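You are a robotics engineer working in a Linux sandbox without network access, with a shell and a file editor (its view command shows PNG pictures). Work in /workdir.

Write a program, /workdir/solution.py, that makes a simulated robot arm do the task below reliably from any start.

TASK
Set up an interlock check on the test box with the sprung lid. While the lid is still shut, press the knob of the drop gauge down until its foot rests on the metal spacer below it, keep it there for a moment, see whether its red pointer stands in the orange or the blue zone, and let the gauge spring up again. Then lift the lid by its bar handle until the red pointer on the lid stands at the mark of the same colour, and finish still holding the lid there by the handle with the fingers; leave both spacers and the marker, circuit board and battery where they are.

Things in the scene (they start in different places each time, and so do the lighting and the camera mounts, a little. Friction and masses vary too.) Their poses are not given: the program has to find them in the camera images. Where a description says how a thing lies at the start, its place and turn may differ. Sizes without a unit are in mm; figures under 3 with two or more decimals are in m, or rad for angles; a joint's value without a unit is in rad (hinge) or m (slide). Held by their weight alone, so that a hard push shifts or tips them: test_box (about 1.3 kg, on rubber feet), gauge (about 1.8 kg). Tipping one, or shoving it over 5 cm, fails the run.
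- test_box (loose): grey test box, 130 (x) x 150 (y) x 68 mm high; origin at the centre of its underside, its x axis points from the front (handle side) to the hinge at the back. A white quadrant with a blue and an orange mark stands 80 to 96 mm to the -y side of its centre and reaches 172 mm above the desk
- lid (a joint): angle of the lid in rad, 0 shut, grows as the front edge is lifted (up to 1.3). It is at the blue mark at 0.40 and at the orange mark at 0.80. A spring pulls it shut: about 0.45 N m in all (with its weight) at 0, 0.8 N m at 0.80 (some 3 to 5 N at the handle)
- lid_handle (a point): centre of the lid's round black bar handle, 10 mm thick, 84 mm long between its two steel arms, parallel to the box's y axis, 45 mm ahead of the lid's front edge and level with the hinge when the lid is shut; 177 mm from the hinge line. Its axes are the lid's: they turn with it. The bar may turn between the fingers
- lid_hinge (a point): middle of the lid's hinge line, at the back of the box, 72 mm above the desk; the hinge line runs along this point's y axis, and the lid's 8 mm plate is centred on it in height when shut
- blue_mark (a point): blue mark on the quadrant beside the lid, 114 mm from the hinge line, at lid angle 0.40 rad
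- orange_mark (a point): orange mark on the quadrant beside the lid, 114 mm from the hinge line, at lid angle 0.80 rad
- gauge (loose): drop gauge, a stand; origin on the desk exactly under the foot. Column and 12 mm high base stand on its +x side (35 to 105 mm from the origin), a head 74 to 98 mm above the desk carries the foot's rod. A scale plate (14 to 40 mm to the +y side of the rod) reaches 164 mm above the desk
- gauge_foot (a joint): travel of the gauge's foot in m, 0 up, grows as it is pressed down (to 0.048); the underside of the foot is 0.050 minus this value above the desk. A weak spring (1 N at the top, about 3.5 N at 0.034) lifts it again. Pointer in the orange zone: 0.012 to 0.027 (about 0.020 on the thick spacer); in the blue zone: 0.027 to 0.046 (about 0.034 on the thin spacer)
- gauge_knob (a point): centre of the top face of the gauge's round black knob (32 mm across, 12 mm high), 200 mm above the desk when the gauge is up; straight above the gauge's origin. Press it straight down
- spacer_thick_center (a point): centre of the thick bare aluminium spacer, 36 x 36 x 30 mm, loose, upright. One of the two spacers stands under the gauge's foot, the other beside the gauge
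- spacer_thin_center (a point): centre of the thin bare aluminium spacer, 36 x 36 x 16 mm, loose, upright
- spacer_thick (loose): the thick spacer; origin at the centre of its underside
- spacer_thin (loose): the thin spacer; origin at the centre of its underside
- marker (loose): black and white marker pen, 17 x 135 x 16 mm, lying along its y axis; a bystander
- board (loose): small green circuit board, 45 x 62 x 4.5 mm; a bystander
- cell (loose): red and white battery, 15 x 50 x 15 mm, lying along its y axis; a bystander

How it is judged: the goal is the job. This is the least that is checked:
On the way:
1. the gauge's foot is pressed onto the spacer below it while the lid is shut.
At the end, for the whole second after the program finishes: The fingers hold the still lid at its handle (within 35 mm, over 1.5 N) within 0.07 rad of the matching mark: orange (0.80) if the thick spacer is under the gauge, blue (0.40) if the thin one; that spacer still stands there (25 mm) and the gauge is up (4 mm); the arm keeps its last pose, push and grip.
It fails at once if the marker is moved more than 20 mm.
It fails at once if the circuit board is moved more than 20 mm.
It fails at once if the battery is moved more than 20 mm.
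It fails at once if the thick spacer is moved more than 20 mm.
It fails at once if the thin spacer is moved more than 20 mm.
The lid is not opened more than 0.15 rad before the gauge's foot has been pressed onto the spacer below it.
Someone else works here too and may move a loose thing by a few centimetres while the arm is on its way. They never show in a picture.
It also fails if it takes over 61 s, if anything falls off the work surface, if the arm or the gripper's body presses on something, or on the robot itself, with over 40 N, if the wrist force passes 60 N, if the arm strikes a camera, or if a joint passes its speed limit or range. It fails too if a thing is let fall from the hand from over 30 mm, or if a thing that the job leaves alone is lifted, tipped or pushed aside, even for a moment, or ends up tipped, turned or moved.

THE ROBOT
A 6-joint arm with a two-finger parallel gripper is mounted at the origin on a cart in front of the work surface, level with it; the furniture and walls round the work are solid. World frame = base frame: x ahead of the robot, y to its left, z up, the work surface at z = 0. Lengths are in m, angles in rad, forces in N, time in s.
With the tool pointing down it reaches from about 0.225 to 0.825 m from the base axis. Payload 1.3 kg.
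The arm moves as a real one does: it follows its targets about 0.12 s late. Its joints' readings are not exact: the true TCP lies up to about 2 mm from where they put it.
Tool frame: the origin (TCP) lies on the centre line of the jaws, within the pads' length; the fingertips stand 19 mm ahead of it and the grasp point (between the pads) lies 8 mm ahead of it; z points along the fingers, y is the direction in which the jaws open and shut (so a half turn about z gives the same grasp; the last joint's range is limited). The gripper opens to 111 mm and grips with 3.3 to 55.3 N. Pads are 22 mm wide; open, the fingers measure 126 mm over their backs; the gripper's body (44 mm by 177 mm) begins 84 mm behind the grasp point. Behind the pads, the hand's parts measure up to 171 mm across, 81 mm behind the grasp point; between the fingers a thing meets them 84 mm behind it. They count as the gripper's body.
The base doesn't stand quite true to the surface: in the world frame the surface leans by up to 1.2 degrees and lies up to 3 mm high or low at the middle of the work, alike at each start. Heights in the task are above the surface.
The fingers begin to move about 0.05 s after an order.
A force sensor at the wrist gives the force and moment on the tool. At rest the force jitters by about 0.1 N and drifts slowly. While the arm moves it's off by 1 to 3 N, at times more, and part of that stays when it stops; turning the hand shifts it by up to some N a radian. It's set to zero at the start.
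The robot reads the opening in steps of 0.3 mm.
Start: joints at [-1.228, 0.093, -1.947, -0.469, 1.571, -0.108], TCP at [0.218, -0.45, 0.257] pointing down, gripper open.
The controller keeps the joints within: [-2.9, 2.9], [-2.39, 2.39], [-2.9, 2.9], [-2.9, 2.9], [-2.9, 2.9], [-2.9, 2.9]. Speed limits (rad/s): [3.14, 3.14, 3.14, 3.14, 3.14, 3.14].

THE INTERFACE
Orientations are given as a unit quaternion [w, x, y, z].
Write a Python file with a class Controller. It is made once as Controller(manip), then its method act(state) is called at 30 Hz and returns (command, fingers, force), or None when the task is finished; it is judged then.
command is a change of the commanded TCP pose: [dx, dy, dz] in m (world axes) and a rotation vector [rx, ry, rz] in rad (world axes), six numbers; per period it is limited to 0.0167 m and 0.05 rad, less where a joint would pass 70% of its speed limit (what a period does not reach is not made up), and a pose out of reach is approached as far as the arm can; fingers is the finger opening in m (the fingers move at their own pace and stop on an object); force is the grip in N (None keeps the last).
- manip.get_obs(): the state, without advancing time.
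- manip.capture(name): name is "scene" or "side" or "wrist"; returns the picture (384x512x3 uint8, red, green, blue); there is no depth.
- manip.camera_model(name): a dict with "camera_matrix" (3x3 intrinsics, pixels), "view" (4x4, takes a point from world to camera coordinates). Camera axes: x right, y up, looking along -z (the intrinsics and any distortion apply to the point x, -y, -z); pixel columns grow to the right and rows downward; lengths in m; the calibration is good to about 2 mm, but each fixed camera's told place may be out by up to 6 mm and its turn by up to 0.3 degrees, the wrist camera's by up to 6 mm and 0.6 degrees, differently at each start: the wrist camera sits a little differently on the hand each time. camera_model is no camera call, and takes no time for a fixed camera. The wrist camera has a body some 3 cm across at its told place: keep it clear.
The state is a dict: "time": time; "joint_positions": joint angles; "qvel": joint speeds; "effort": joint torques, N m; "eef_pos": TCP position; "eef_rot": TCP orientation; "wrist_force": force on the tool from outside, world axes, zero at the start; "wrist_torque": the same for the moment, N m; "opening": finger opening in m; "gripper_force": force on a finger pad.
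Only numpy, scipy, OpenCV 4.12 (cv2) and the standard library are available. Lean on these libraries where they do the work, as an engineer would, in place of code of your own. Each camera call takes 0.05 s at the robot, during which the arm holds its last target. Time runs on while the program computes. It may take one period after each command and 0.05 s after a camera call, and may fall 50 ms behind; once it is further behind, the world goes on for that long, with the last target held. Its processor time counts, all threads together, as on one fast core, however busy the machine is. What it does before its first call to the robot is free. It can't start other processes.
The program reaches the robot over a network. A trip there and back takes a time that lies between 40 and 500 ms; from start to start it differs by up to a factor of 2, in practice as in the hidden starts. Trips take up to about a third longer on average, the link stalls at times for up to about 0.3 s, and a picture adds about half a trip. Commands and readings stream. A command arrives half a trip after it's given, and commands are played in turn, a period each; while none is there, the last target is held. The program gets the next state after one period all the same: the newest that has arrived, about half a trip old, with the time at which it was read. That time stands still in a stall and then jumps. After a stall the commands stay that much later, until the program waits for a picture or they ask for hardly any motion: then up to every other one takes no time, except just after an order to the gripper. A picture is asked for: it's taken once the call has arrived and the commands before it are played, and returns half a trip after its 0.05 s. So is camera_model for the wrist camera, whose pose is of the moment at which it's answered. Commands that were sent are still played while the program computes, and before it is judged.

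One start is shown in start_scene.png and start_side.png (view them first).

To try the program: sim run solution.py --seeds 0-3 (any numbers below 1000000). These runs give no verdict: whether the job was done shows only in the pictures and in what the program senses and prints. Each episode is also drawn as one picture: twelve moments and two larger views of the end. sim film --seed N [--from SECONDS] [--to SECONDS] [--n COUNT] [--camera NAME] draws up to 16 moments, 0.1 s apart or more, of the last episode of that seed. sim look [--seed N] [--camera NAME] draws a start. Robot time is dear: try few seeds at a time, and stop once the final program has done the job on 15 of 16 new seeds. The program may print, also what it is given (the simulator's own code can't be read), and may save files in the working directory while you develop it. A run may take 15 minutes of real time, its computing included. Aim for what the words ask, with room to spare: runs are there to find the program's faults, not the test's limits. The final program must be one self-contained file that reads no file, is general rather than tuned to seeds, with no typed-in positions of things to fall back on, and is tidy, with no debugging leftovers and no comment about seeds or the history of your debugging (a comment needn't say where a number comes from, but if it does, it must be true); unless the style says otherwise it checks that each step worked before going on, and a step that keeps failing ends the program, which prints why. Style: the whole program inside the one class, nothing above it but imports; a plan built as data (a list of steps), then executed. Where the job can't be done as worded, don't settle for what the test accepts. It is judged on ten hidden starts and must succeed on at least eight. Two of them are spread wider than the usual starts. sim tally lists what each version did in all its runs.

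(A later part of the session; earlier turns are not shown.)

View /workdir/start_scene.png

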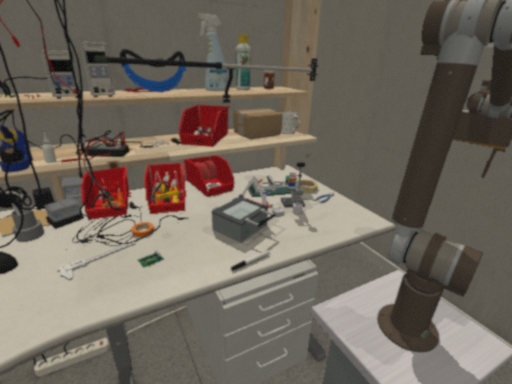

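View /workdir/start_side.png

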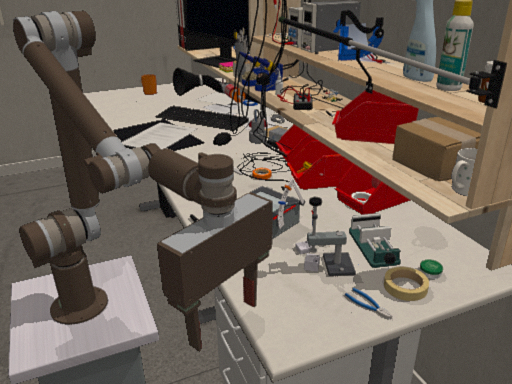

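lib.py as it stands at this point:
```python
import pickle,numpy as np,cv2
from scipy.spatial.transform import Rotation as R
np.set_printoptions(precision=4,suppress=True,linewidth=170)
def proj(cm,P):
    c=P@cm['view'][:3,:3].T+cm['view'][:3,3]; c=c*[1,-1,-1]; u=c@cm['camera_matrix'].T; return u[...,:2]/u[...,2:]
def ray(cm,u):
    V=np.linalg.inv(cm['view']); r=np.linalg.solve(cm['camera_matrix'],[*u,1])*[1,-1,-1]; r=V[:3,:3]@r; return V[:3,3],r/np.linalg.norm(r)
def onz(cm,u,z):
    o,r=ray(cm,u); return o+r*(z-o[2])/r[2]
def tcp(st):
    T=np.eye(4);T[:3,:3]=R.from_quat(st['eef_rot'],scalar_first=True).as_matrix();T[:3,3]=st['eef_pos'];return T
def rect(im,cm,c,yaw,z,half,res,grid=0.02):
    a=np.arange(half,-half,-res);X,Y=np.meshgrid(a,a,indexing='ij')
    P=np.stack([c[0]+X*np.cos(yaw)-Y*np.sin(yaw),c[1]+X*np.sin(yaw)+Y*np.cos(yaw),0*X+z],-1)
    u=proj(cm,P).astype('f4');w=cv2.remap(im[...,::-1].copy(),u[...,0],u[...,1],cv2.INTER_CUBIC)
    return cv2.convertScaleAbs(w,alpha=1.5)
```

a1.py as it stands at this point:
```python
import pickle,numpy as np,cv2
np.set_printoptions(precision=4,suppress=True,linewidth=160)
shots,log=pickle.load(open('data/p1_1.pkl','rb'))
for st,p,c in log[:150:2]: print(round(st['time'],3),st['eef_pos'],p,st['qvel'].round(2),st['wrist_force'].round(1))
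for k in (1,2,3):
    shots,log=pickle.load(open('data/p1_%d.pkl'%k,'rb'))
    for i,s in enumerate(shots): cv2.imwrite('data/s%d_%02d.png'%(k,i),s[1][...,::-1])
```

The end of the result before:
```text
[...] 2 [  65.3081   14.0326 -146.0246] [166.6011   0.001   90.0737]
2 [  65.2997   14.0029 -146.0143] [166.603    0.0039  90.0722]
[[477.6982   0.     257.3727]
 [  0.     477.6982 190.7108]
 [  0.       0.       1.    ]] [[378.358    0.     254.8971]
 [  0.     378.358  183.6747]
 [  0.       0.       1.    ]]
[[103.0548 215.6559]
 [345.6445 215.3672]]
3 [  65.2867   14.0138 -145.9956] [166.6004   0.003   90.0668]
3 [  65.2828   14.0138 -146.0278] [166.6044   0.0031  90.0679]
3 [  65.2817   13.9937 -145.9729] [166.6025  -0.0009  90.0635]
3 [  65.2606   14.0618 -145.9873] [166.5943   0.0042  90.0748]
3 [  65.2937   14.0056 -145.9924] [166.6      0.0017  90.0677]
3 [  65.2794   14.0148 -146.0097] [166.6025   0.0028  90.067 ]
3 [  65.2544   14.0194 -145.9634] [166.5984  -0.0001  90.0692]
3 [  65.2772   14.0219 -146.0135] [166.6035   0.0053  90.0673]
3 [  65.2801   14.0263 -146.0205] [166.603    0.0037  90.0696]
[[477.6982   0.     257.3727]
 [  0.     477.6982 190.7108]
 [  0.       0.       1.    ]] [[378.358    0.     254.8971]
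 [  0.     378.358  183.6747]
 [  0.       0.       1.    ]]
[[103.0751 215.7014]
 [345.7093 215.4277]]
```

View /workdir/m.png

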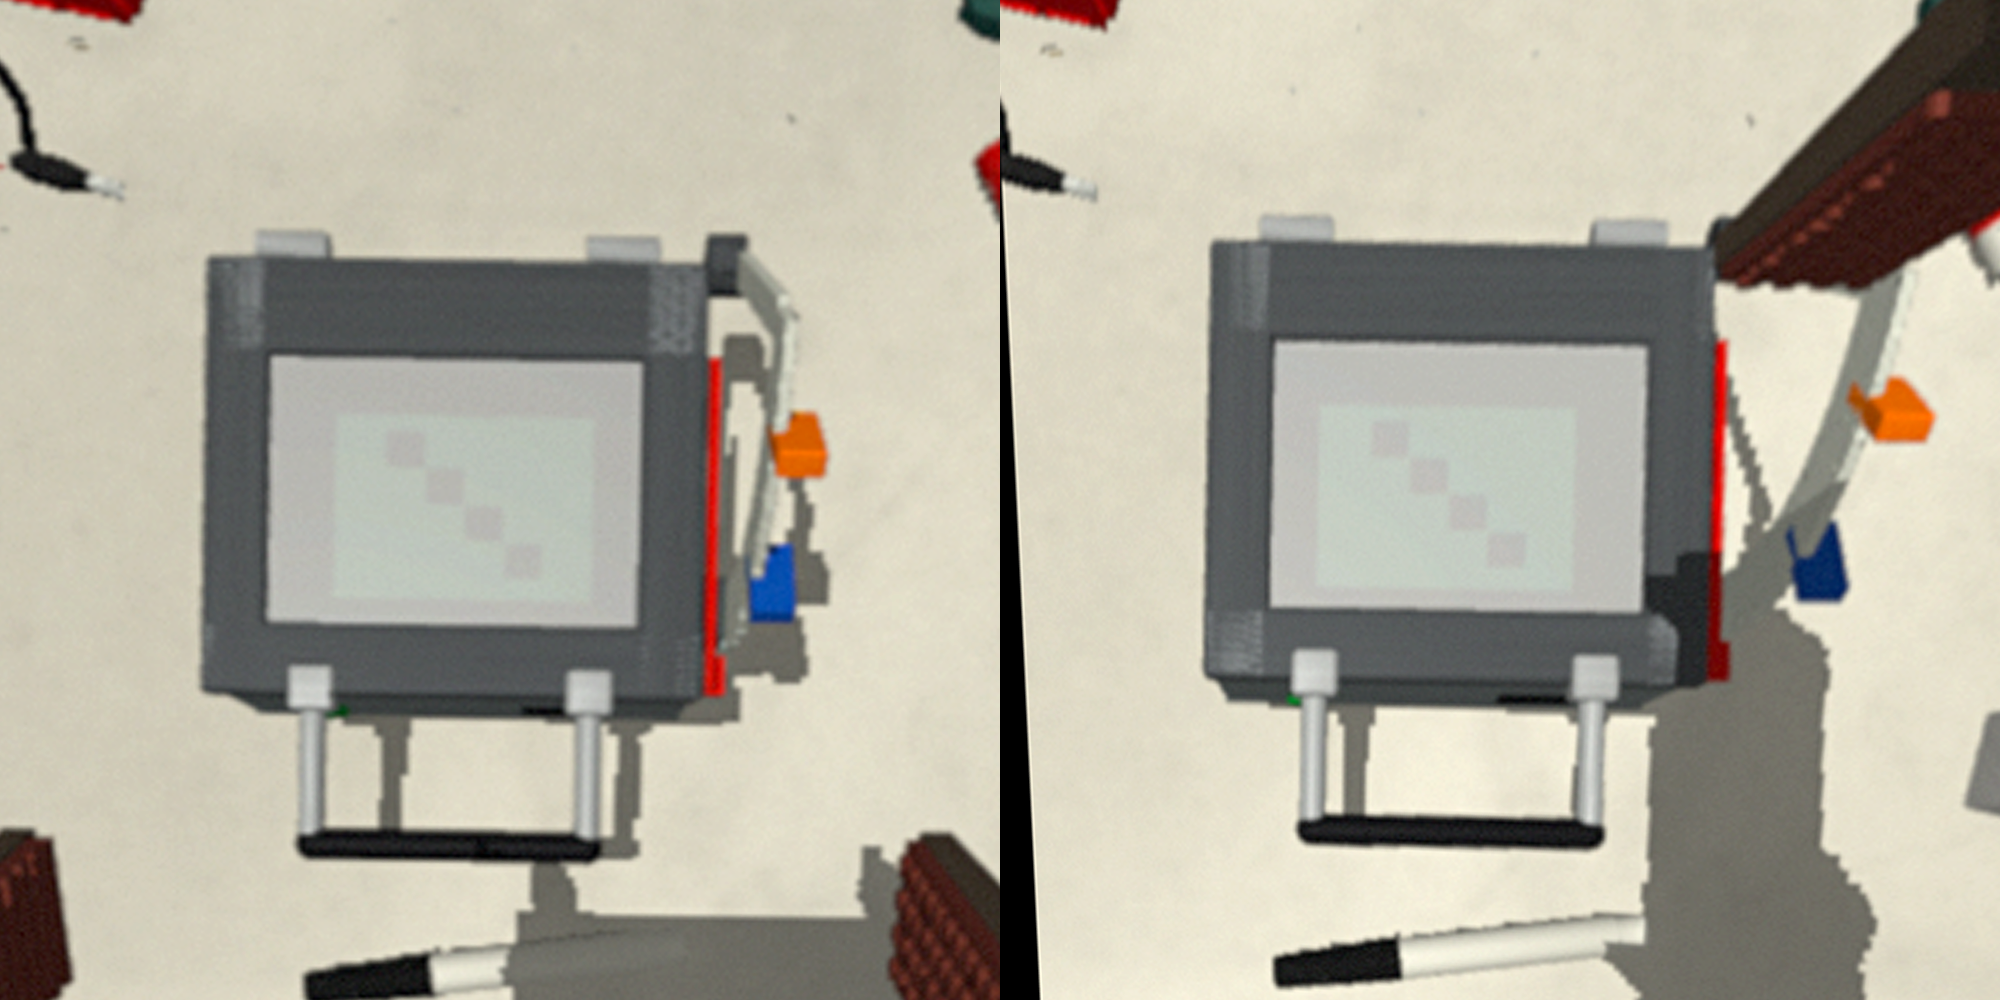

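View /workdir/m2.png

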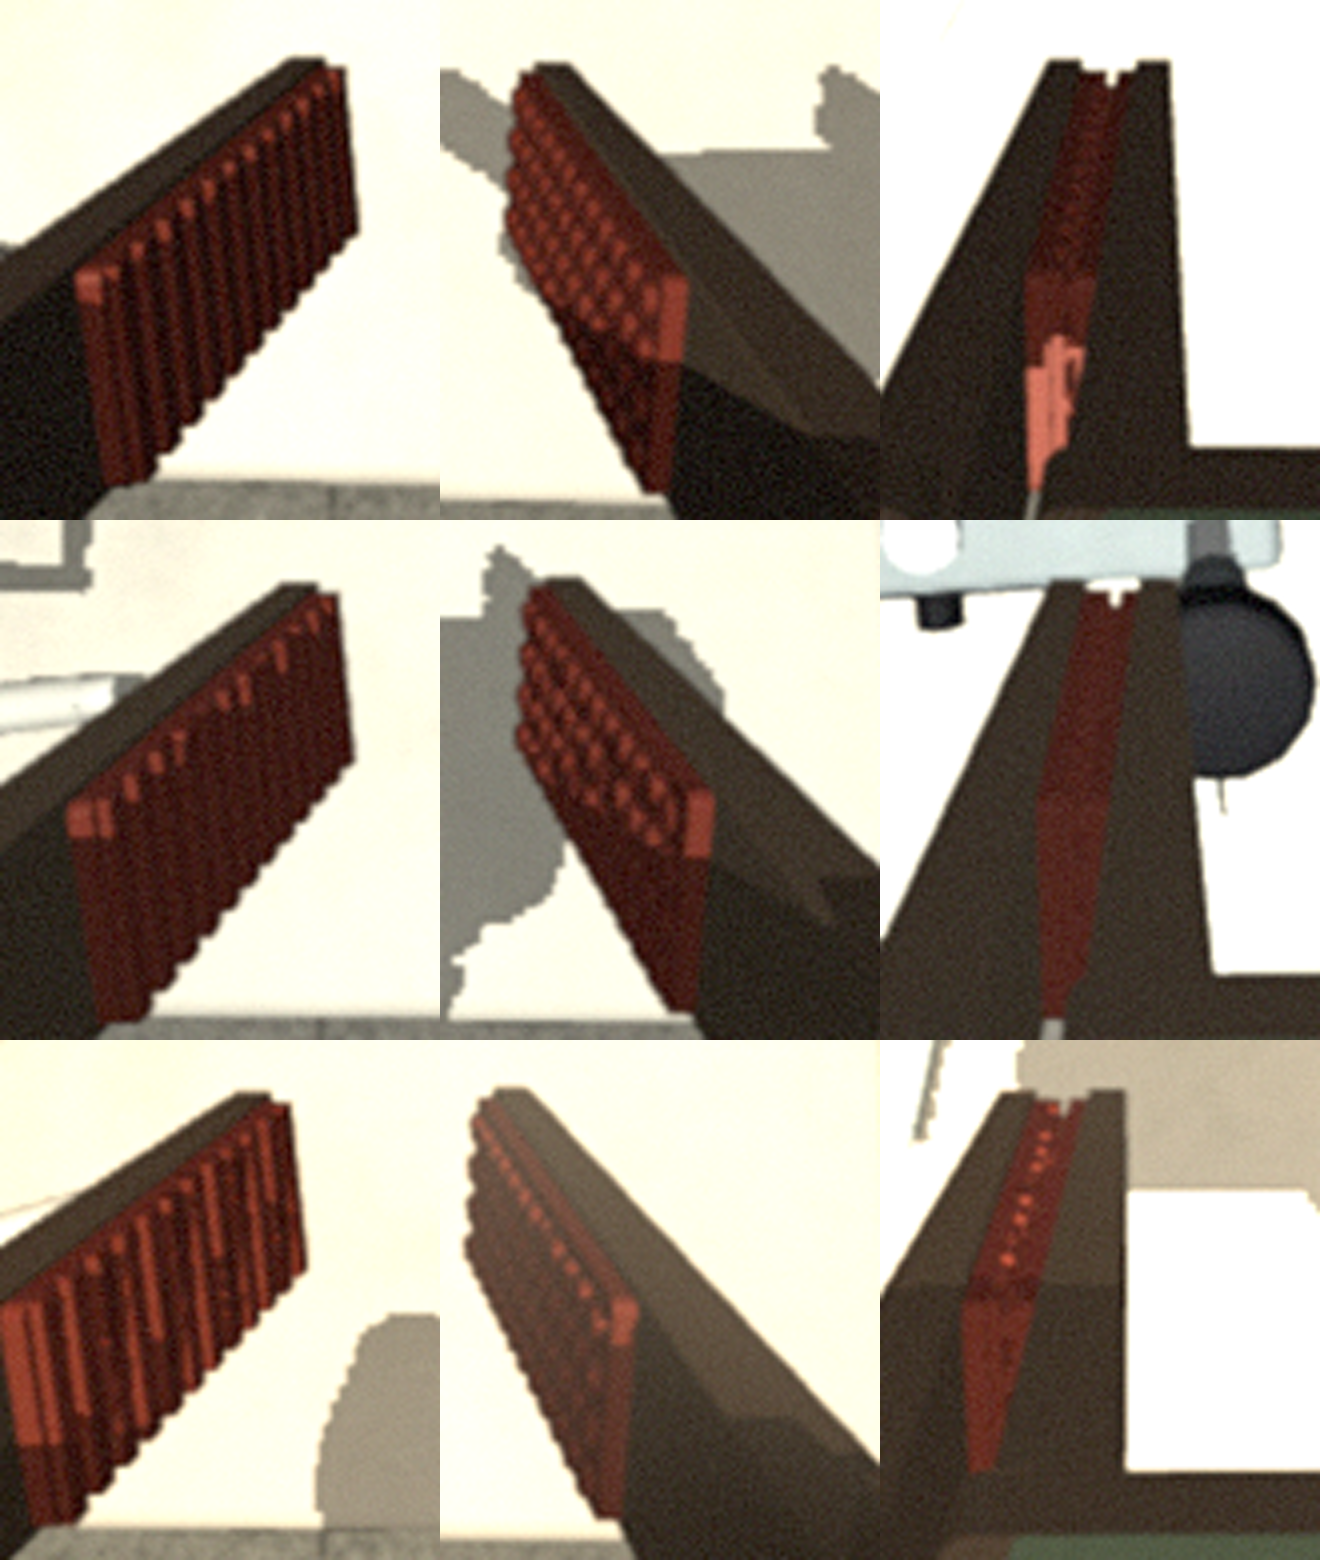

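```bash
cd /workdir; cat > a3.py <<'E'
from lib import *
D={k:pickle.load(open('data/p1_%d.pkl'%k,'rb'))[0] for k in (1,2,3)}
def grid(w,res,half):
    n=w.shape[0]
    for v in np.arange(-.1,.101,.02):
        p=int((half-v)/res)
        cv2.line(w,(0,p),(12,p),(0,255,255));cv2.putText(w,'%d'%round(v*1000),(14,p+4),0,.4,(0,255,255))
        cv2.line(w,(p,0),(p,12),(0,255,255));cv2.putText(w,'%d'%round(v*1000),(p-8,24),0,.4,(0,255,255))
    cv2.drawMarker(w,(n//2,n//2),(0,255,0));return w
rows=[]
for k,u,yaw in ((2,(201,206),0.0),(1,(294,121),-.3)):
    c,im,cm,st=D[k][9]
    p=onz(cm,u,.194);print(p)
    rows.append(np.hstack([grid(rect(im,cm,p,yaw,z,.12,.0004),.0004,.12) for z in (.012,.098)]+[grid(rect(D[k][8][1],D[k][8][2],p,yaw,.098,.12,.0004),.0004,.12)]))
    for i in (0,7,8,9,10,11):
        print(i,proj(D[k][i][2],p))
cv2.imwrite('m.png',np.vstack(rows))
E
python3 a3.py
```

View /workdir/m.png

```text
[ 0.4754 -0.0979  0.194 ]
0 [360.9318 206.7437]
7 [330.2201 246.7322]
8 [201.9599 163.046 ]
9 [201. 206.]
10 [257.5834 241.5615]
11 [281.6791 206.7144]
[ 0.538  -0.1663  0.194 ]
0 [424.5298 144.8022]
7 [416.3563 263.0376]
8 [285.9973 105.2863]
9 [294. 121.]
10 [155.7423 137.0353]
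11 [135.146  234.8236]
```

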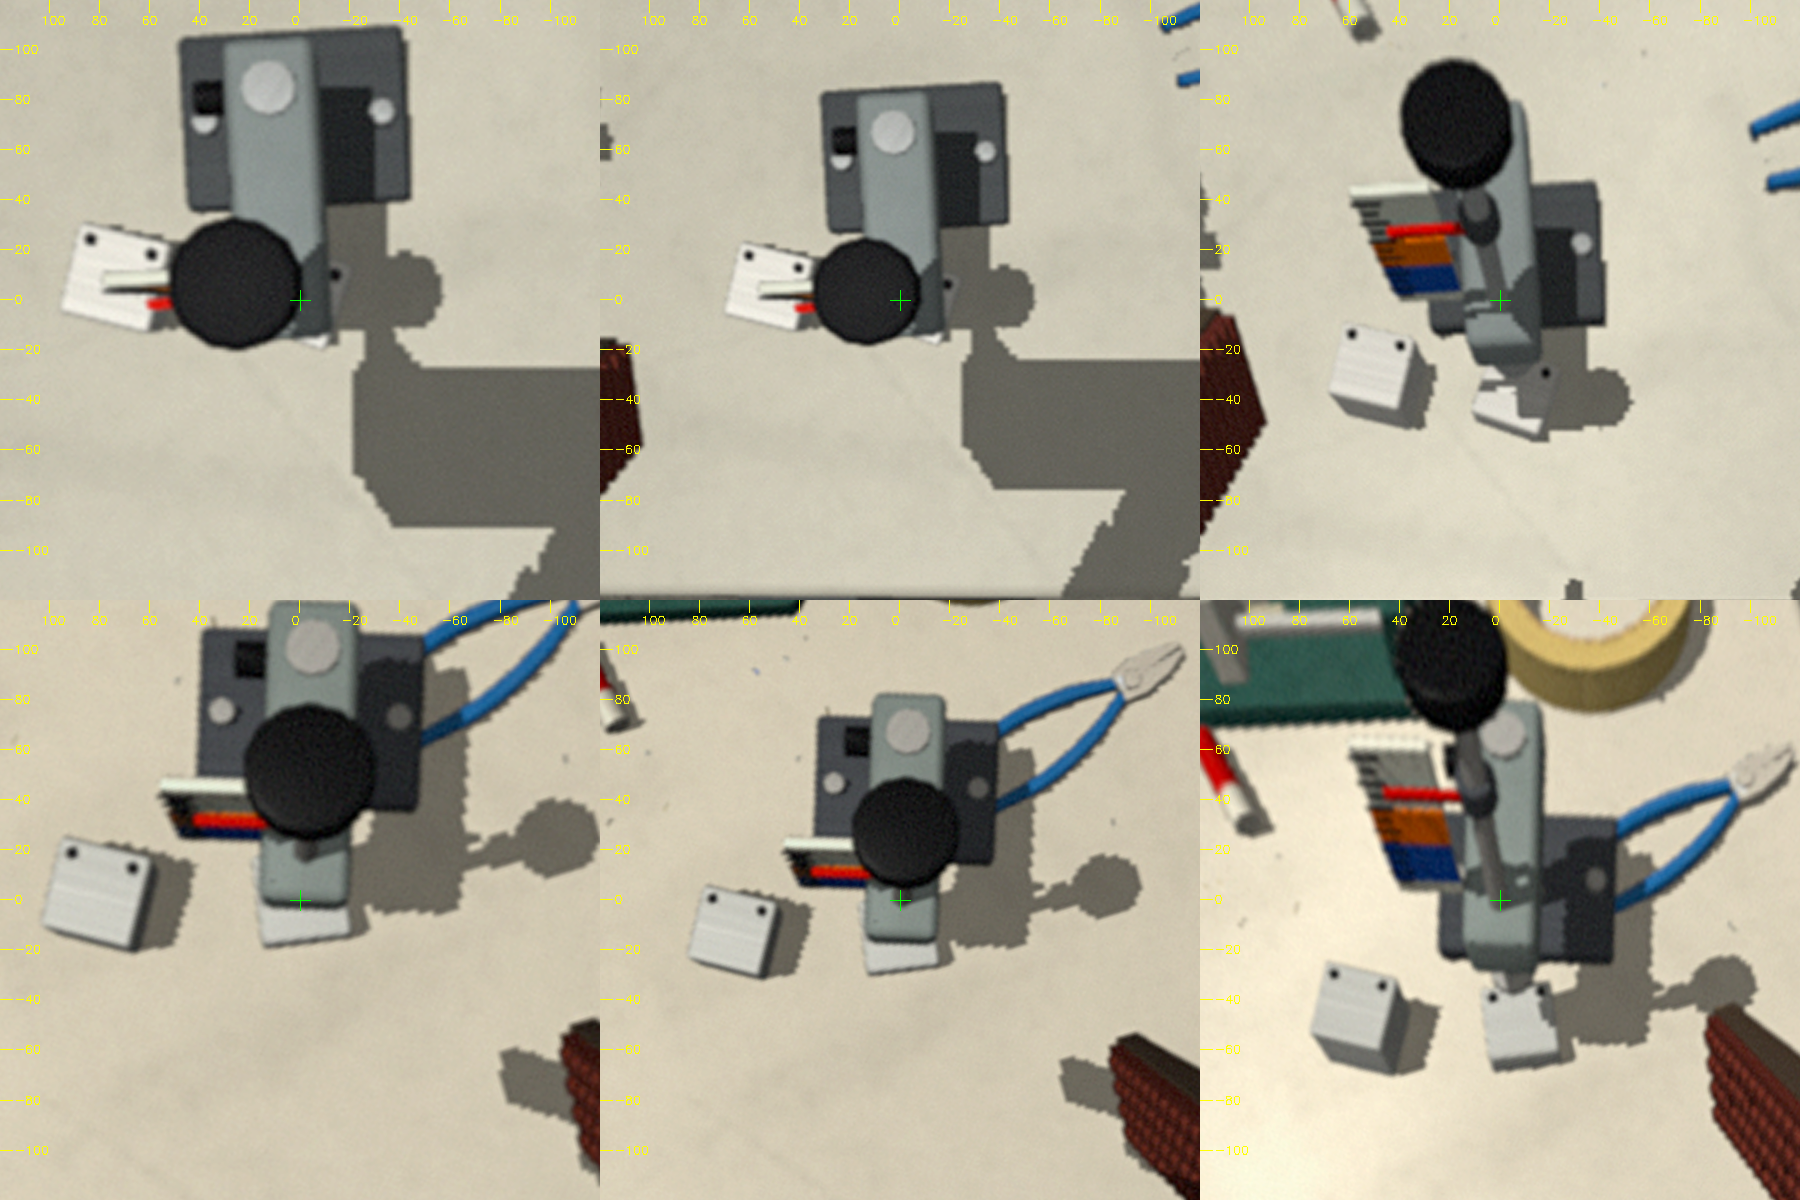

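```bash
cd /workdir; cat > ba.py <<'E'
from lib import *
from scipy.optimize import least_squares
from scipy.ndimage import map_coordinates
import time
def seg(a,b,n,k): return np.c_[np.linspace(a,b,k),np.tile(n,(k,1))]
def rectm(x0,x1,y0,y1,z,s,k=6,m=5):
    return np.vstack([seg((x0,y0+m,z),(x0,y1-m,z),(-s,0,0),k),seg((x1,y0+m,z),(x1,y1-m,z),(s,0,0),k),seg((x0+m,y0,z),(x1-m,y0,z),(0,-s,0),k),seg((x0+m,y1,z),(x1-m,y1,z),(0,s,0),k)])
def circ(x,y,z,r,s,k):
    a=np.arange(k)*2*np.pi/k;n=np.c_[np.cos(a),np.sin(a),0*a];return np.c_[n*r+(x,y,z),n*s]
mm=np.array([1e-3]*3+[1]*3)
BOX=np.vstack([rectm(-65,65,-75,75,76,1),rectm(-45,36,-56,56,76,-1),seg((-115,-35,72),(-115,35,72),(-1,0,0),10),seg((-105,-35,72),(-105,35,72),(1,0,0),10)])*mm
GAU=np.vstack([circ(0,0,199,16,1,16),circ(0,0,189,16,1,16),rectm(35,105,-45,45,12,1),circ(68,0,99,9,-1,8),circ(70,36,13,5,-1,4),circ(70,-36,13,5,-1,4)])*mm
def L(im): return np.log(cv2.GaussianBlur(im.astype('f4').mean(2),(0,0),.7)+10)
def score(l,cm,model,xy,yaw,gap):
    P=cm['camera_matrix']@np.diag([1,-1,-1])@cm['view'][:3]
    pts=np.vstack([model[:,:3]+gap*model[:,3:],model[:,:3]-gap*model[:,3:]])
    a=(R.from_euler('z',yaw).apply(pts)@P[:,:3].T).astype('f4');b=(xy@P[:,:2].T+P[:,3]).astype('f4')
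    w=b[:,2:]+a[:,2];v=cv2.remap(l,(b[:,:1]+a[:,0])/w,(b[:,1:2]+a[:,1])/w,cv2.INTER_LINEAR,borderMode=cv2.BORDER_REPLICATE)
    n=len(model);return np.clip((v[:,:n]-v[:,n:])/.4,-1,1).mean(1)
def find(l,cm,model,c,reach,yr,step=.004):
    c=np.array(c,float);ys=.08
    for it in range(5):
        g=np.arange(-reach,reach+1e-6,step);xy=np.stack(np.meshgrid(g,g),-1).reshape(-1,2)+c[:2];yaws=c[2]+np.arange(-yr,yr+1e-6,ys)
        S=np.array([score(l,cm,model,xy,y,max(step*.8,.0012)) for y in yaws]);i,j=np.unravel_index(S.argmax(),S.shape)
        c=np.r_[xy[j],yaws[i]];reach=step*1.5;yr=ys*1.5;step/=2;ys/=2
    return c,S.max()
if __name__=='__main__':
  D={k:[s for s in pickle.load(open('data/p1_%d.pkl'%k,'rb'))[0] if s[0]=='wrist'] for k in (1,2,3)}
  for k in D:
    for nm,M in (('box',BOX),('gauge',GAU)):
        t=time.time();c0,s=find(L(D[k][0][1]),D[k][0][2],M,(.55,0,0),.3,.96);print(k,nm,c0,s,time.time()-t)
        for i,sh in enumerate(D[k]):
            c,s=find(L(sh[1]),sh[2],M,c0,.05,.24);print('   ',i,c,round(s,2))
E
python3 ba.py
```

```text
1 box [ 0.5953  0.228  -0.355 ] 0.8009358 1.1791596412658691
    0 [ 0.5953  0.228  -0.355 ] 0.8
    1 [ 0.591   0.2268 -0.36  ] 0.81
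    2 [ 0.5978  0.227  -0.345 ] 0.79
    3 [ 0.5945  0.227  -0.35  ] 0.82
    4 [ 0.6348  0.2353 -0.61  ] 0.44
    5 [ 0.6093  0.2033 -0.13  ] 0.11
    6 [ 0.571   0.1855 -0.01  ] 0.2
    7 [ 0.6455  0.1823 -0.645 ] 0.03
    8 [ 0.631   0.1805 -0.035 ] 0.15
1 gauge [ 0.5345 -0.1637 -0.37  ] 0.59929305 1.189863681793213
    0 [ 0.5345 -0.1637 -0.37  ] 0.6
    1 [ 0.5318 -0.1657 -0.34  ] 0.21
    2 [ 0.5023 -0.1097 -0.17  ] 0.09
    3 [ 0.5403 -0.1107 -0.4   ] 0.09
    4 [ 0.5423 -0.1717 -0.325 ] 0.43
    5 [ 0.5393 -0.1652 -0.335 ] 0.46
    6 [ 0.5378 -0.166  -0.355 ] 0.6
    7 [ 0.5403 -0.1595 -0.36  ] 0.62
    8 [ 0.5468 -0.1617 -0.35  ] 0.48
2 box [ 0.5688  0.1875 -0.005 ] 0.74636364 1.079885482788086
    0 [ 0.5688  0.1875 -0.005 ] 0.75
    1 [ 0.5673  0.1833 -0.01  ] 0.81
    2 [ 0.571   0.1835 -0.015 ] 0.8
    3 [ 0.5678  0.1825 -0.005 ] 0.77
    4 [0.5698 0.1833 0.015 ] 0.44
    5 [ 0.5405  0.1955 -0.01  ] 0.3
    6 [ 0.5718  0.1855 -0.    ] 0.46
    7 [0.5605 0.1463 0.005 ] 0.08
    8 [ 0.5738  0.139  -0.04  ] 0.27
2 gauge [ 0.4745 -0.0962  0.05  ] 0.8047758 1.2975704669952393
    0 [ 0.4745 -0.0962  0.05  ] 0.8
    1 [ 0.4735 -0.097   0.035 ] 0.32
    2 [ 0.4755 -0.0955 -0.01  ] 0.15
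    3 [ 0.4743 -0.0975  0.045 ] 0.14
    4 [ 0.4773 -0.102   0.045 ] 0.47
    5 [ 0.4735 -0.0977  0.06  ] 0.43
    6 [ 0.4765 -0.0985  0.045 ] 0.74
    7 [ 0.4823 -0.0952  0.055 ] 0.42
    8 [ 0.482  -0.0945 -0.015 ] 0.57
3 box [0.601 0.164 0.27 ] 0.76788175 1.2589077949523926
    0 [0.601 0.164 0.27 ] 0.77
    1 [0.598 0.163 0.275] 0.74
    2 [0.5973 0.1578 0.265 ] 0.65
    3 [0.592  0.1583 0.27  ] 0.61
    4 [0.5725 0.152  0.26  ] 0.34
    5 [0.6025 0.155  0.195 ] 0.41
    6 [0.5875 0.14   0.275 ] 0.4
    7 [0.5573 0.122  0.555 ] 0.04
    8 [0.5888 0.1203 0.25  ] 0.23
3 gauge [ 0.562  -0.1372 -0.18  ] 0.5368374 1.1735916137695312
    0 [ 0.562  -0.1372 -0.18  ] 0.54
    1 [ 0.5283 -0.154   0.1   ] 0.18
    2 [ 0.5473 -0.114  -0.135 ] 0.09
    3 [ 0.5293 -0.1052 -0.32  ] 0.1
    4 [ 0.5618 -0.144  -0.175 ] 0.44
    5 [ 0.563 -0.138 -0.175] 0.41
    6 [ 0.5643 -0.1385 -0.2   ] 0.51
    7 [ 0.572  -0.1382 -0.195 ] 0.49
    8 [ 0.5205 -0.1215 -0.205 ] 0.27
```

```bash
cd /workdir; cat > ba2.py <<'E'
from ba import *
D={k:[s for s in pickle.load(open('data/p1_%d.pkl'%k,'rb'))[0] if s[0]=='wrist'] for k in (1,2,3)}
init={1:([.595,.227,-.355],[.538,-.165,-.35]),2:([.568,.184,-.01],[.476,-.097,.05]),3:([.597,.16,.27],[.564,-.138,-.19])}
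use={'b':[0,1,2,3],'g':[0,4,5,6,7,8]}
def H(p,rv): T=np.eye(4);T[:3,:3]=R.from_rotvec(rv).as_matrix();T[:3,3]=p;return T
def objT(x,c):
    z=x[0]+x[1]*(c[0]-.53)+x[2]*(c[1]-.03);return H([c[0],c[1],z],[x[2],-x[1],0])@H([0,0,0],[0,0,c[2]])
def cam(x,j,sh):
    m=x[3+12*j:9+12*j];return dict(camera_matrix=sh[2]['camera_matrix'],view=np.linalg.inv(H(m[:3],m[3:]))@sh[2]['view'])
x=np.r_[0,0,0,np.concatenate([np.r_[np.zeros(6),init[k][0],init[k][1]] for k in D])]
def items(x):
    for j,k in enumerate(D):
        for o,M,off in (('b',BOX,9),('g',GAU,12)):
            T=objT(x,x[off+12*j:off+3+12*j])
            for i in use[o]: yield D[k][i],cam(x,j,D[k][i]),M[:,:3]@T[:3,:3].T+T[:3,3],M[:,3:]@T[:3,:3].T
for rng in (12,8,5,3,2,2):
    obs=[]
    for sh,cm,P,N in items(x):
        u=proj(cm,P);t=proj(cm,P+np.cross([0,0,1],N)*1e-3)-u;n=np.c_[-t[:,1],t[:,0]];n/=np.linalg.norm(n,axis=1)[:,None];n*=np.sign(((proj(cm,P+N*1e-3)-u)*n).sum(1))[:,None]
        s=np.arange(-rng,rng+.01,.1);im=cv2.GaussianBlur(sh[1].astype('f4').mean(2),(0,0),.8)
        f=lambda d:map_coordinates(im,(u[:,None]+(s+d)[None,:,None]*n[:,None])[...,::-1].transpose(2,0,1),order=3,mode='nearest')
        g=f(.7)-f(-.7);b=g.argmax(1);ok=(g.max(1)>14)&(b>0)&(b<len(s)-1)
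        obs.append((u+s[b][:,None]*n,n,ok))
    def res(x):
        r=[((proj(cm,P)-u)*n).sum(1)[ok] for (sh,cm,P,N),(u,n,ok) in zip(items(x),obs)]
        r=np.concatenate(r);r=np.sign(r)*np.sqrt(np.log1p((r/(rng/4))**2))*rng/4
        return np.r_[r,np.concatenate([x[3+12*j:9+12*j]/([.003]*3+[.005]*3) for j in range(3)])]
    so=least_squares(res,x,x_scale=.001);x=so.x;print(rng,np.median(abs(so.fun)),x[:3])
print(x[3:].reshape(3,12))
pickle.dump(x,open('data/ba.pkl','wb'))
F={1:[(106.3,227),(109.7,268.5),(348.8,228),(346.3,268),(92.3,224.5),(362.5,226)],2:[(104.3,228.7),(108.6,270),(351.5,226.5),(349,267),(90.5,225.8),(365,224.5)],3:[(92.3,226),(96.8,267),(339.5,224.6),(336.3,264.5),(79.5,223.5),(351.8,222.3)]}
for j,k in enumerate(D):
    sh=D[k][6];cm=cam(x,j,sh);cm['view']=cm['view']@tcp(sh[3])
    print(k,np.linalg.inv(cm['view'])[:3,3]*1000);print(np.array([onz(cm,np.array(u)-.375,.019) for u in F[k]])[:,:2].round(4).ravel()*1000)
E
python3 ba2.py
```

```text
12 1.0293781801788016 [-0.0053  0.0115 -0.0181]
8 0.8663954788607581 [-0.0054  0.0105 -0.0159]
5 0.7051302362979927 [-0.0058  0.0111 -0.0154]
3 0.5421781543484281 [-0.0061  0.0119 -0.0144]
2 0.4260068508813618 [-0.0062  0.0126 -0.0139]
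2 0.41977118042998174 [-0.0062  0.013  -0.0138]
[[-0.002   0.004  -0.0055 -0.0014  0.0008  0.0118  0.5966  0.2303 -0.3455  0.5431 -0.165  -0.3137]
 [-0.0027  0.0034 -0.0077  0.0005 -0.0055  0.0093  0.5722  0.1843 -0.0068  0.4817 -0.0995  0.064 ]
 [ 0.0008  0.0032 -0.0066 -0.0007 -0.0087  0.0126  0.6028  0.1589  0.2792  0.5684 -0.1424 -0.1859]]
1 [  67.9177   12.0495 -139.7353]
[  9.5 -54.1 -10.5 -54.2  10.3  53.5  -9.   53.7  10.6 -60.2  11.3  59.5]
2 [  66.784    11.322  -137.7432]
[  8.9 -53.7 -10.7 -53.4  10.8  54.5  -8.4  54.7  10.2 -59.6  11.8  60.3]
3 [  66.8244   14.776  -138.8368]
[  9.3 -55.2 -10.2 -54.9  11.2  53.5  -7.9  53.3  10.4 -60.7  12.3  58.9]
```

```bash
cd /workdir; cat > fk.py <<'E'
from lib import *
from scipy.optimize import least_squares
def fk(g,q,s,pts=False):
    h,l1,l2,d4,d5,d6=g
    T=np.eye(4);out=[]
    def go(p,ax,a):
        nonlocal T;M=np.eye(4);M[:3,3]=p;M[:3,:3]=R.from_euler(ax,a).as_matrix();T=T@M;out.append(T[:3,3].copy())
    go([0,0,h],'z',q[0]);go([0,0,0],'y',q[1]);go([0,0,l1],'y',-q[2]);go([0,0,l2],'y',q[3]+s[0]);go([0,d4,0],'z',s[1]*q[4]+s[2]);go([0,0,d5],'y',s[3]*q[5]+s[4]);go([0,d6,0],'x',-np.pi/2)
    return out if pts else T
if __name__=='__main__':
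    log=pickle.load(open('data/p1_1.pkl','rb'))[1][::25];import itertools
    best=None
    for s in itertools.product(np.arange(4)*np.pi/2,(1,-1),np.arange(4)*np.pi/2,(1,-1),np.arange(4)*np.pi/2):
        e=sum(abs(fk([1]*6,l[0]['joint_positions'],s)[:3,:3]-tcp(l[0])[:3,:3]).sum() for l in log[::4])
        if best is None or e<best[0]:best=(e,s)
    print(best);s=best[1]
    so=least_squares(lambda g:np.concatenate([fk(g,l[0]['joint_positions'],s)[:3,3]-l[0]['eef_pos'] for l in log]),[.2,.4,.4,.1,.1,.3]);print(so.x,abs(so.fun).max());g=so.x
    pickle.dump((g,s),open('data/fk.pkl','wb'))
    def ik(p,r):
        f=lambda q:(lambda T:np.r_[T[:3,3]-p,(R.from_matrix(T[:3,:3])*r.inv()).as_rotvec()])(fk(g,q,s))
        return least_squares(f,[0,.1,-2.2,-1,1.57,-1.5]).x
    for p in ([.40,.1,.07],[.45,.2,.07],[.52,.25,.07],[.43,-.08,.17],[.6,-.2,.17]):
        for yaw in (-.6,0,.6):
            for t in (.6,):
                q=ik(p,R.from_euler('z',yaw)*R.from_euler('y',-t)*R.from_euler('z',np.pi/2)*R.from_euler('x',np.pi));print(p,yaw,t,q.round(2),np.array(fk(g,q,s,True))[[3,5]].round(2).ravel())
E
python3 fk.py
cat > a4.py <<'E'
from lib import *
shots,log=pickle.load(open('data/p1_1.pkl','rb'))
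im=shots[9][1][...,::-1];cm=dict(shots[9][2]);V=np.linalg.inv(cm['view']@tcp(shots[9][3]));V[:3,:3]=V[:3,:3]@R.from_rotvec([-.0014,.0008,.0118]).as_matrix();V[:3,3]=[.0691,.0122,-.1445];cm['view']=np.linalg.inv(V)
w=cv2.resize(cv2.convertScaleAbs(im,alpha=1.6),None,fx=4,fy=4,interpolation=cv2.INTER_CUBIC)
for s in(1,-1):
    for a,b in (((-8,55.5,19),(8,55.5,19)),((11,59,19),(11,61,19)),((-10,55.5,15),(-10,55.5,-15)),((11,62,19),(11,65,-15))):
        for u in proj(cm,np.linspace(a,b,6)*[1,s,1]/1000): cv2.circle(w,tuple(((u+.5)*4).astype(int)),2,(0,255,0),-1)
cv2.imwrite('m.png',w[800:])
E
python3 a4.py
```

View /workdir/m.png

```text
(np.float64(6.906476258949912e-15), (np.float64(0.0), 1, np.float64(3.141592653589793), 1, np.float64(4.71238898038469)))
[0.2061 0.4106 0.3373 0.0537 0.1582 0.2048] 7.249223443750452e-11
[0.4, 0.1, 0.07] -0.6 0.6 [ 0.34  0.75 -2.64 -2.21  1.1  -0.72] [0.18 0.07 0.18 0.3  0.17 0.24]
[0.4, 0.1, 0.07] 0 0.6 [ 0.16  0.96 -2.71 -2.7   1.48 -1.44] [0.16 0.03 0.15 0.28 0.1  0.24]
[0.4, 0.1, 0.07] 0.6 0.6 [-0.06  0.9  -2.73 -2.56  1.93 -2.14] [ 0.16 -0.01  0.16  0.3   0.03  0.24]
[0.45, 0.2, 0.07] -0.6 0.6 [ 0.52  0.66 -2.37 -1.76  1.04 -0.53] [0.25 0.14 0.19 0.35 0.27 0.24]
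[0.45, 0.2, 0.07] 0 0.6 [ 0.4   0.81 -2.47 -2.27  1.35 -1.23] [0.23 0.1  0.15 0.33 0.2  0.24]
[0.45, 0.2, 0.07] 0.6 0.6 [ 0.22  0.82 -2.5  -2.31  1.78 -1.89] [0.24 0.05 0.15 0.35 0.13 0.24]
[0.52, 0.25, 0.07] -0.6 0.6 [ 0.54  0.72 -2.11 -1.53  1.03 -0.51] [0.32 0.19 0.2  0.42 0.32 0.24]
[0.52, 0.25, 0.07] 0 0.6 [ 0.44  0.81 -2.21 -2.    1.33 -1.2 ] [0.31 0.14 0.16 0.4  0.25 0.24]
[0.52, 0.25, 0.07] 0.6 0.6 [ 0.29  0.81 -2.24 -2.06  1.74 -1.83] [0.31 0.09 0.15 0.42 0.18 0.24]
[0.43, -0.08, 0.17] -0.6 0.6 [-0.2   0.37 -2.63 -1.99  1.35 -1.24] [ 0.19 -0.04  0.25  0.33 -0.01  0.34]
[0.43, -0.08, 0.17] 0 0.6 [-0.42  0.36 -2.66 -2.01  1.8  -1.92] [ 0.17 -0.07  0.26  0.31 -0.08  0.34]
[0.43, -0.08, 0.17] 0.6 0.6 [-0.56  0.19 -2.56 -1.45  2.11 -2.65] [ 0.18 -0.11  0.3   0.33 -0.15  0.34]
[0.6, -0.2, 0.17] -0.6 0.6 [-0.36  0.59 -2.06 -1.66  1.44 -1.37] [ 0.36 -0.14  0.25  0.5  -0.13  0.34]
[0.6, -0.2, 0.17] 0 0.6 [-0.49  0.57 -2.06 -1.6   1.84 -1.99] [ 0.34 -0.18  0.26  0.48 -0.2   0.34]
[0.6, -0.2, 0.17] 0.6 0.6 [-0.58  0.52 -1.95 -1.15  2.12 -2.68] [ 0.35 -0.23  0.3   0.5  -0.27  0.34]
```

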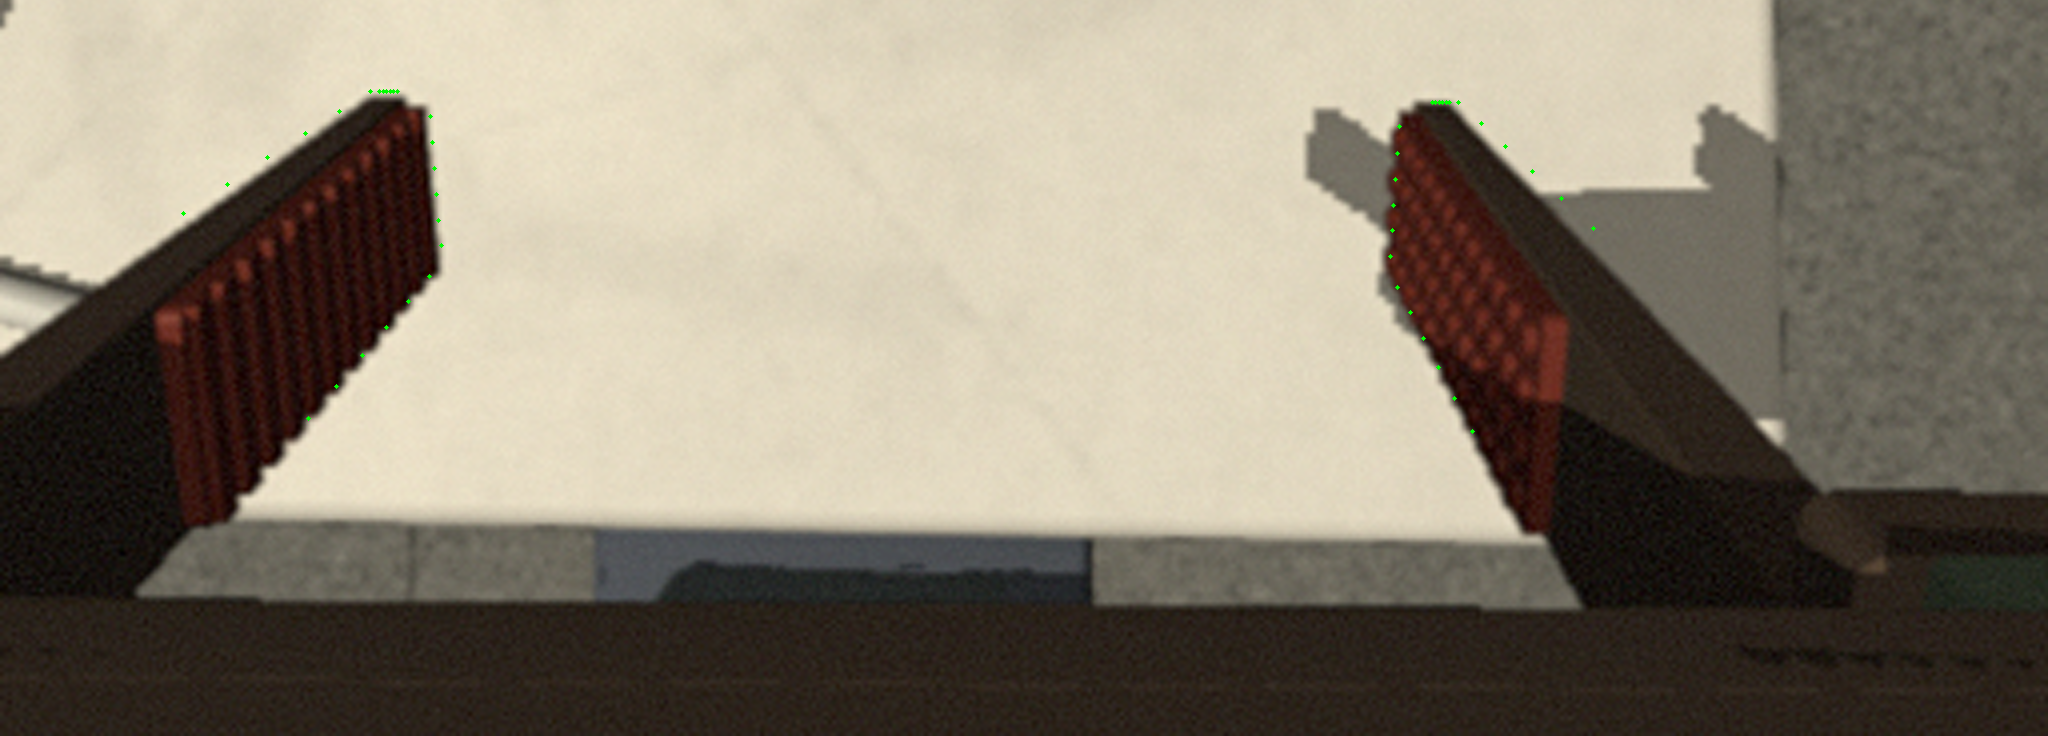

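```bash
cd /workdir; cat > a5.py <<'E'
src=open('ba2.py').read().split('for rng in')[0];exec(src)
x=pickle.load(open('data/ba.pkl','rb'));rows=[]
for xp in (-.002,.004):
  o=[]
  for j,k,i in ((0,1,5),(1,2,5),(2,3,5),(0,1,8),(0,1,4),(1,2,4)):
    sh=D[k][i];cm=cam(x,j,sh);T=objT(x,x[12+12*j:15+12*j]);T[:3,:3]=T[:3,:3]
    Z,Y=np.meshgrid(np.arange(.21,.09,-.0002),np.arange(.05,-.01,-.0002),indexing='ij')
    u=proj(cm,np.stack([0*Y+xp,Y,Z],-1)@T[:3,:3].T+T[:3,3]).astype('f4');w=cv2.convertScaleAbs(cv2.remap(sh[1][...,::-1].copy(),u[...,0],u[...,1],cv2.INTER_CUBIC),alpha=1.6)
    for z in range(100,210,10): p=int((210-z)*5);cv2.line(w,(0,p),(15,p),(0,255,255));cv2.putText(w,str(z),(16,p+4),0,.4,(0,255,255))
    for y in range(0,50,10): p=int((50-y)*5);cv2.line(w,(p,0),(p,15),(0,255,255))
    o.append(w)
  rows.append(np.hstack(o))
cv2.imwrite('m.png',np.vstack(rows))
E
python3 a5.py
```

View /workdir/m.png

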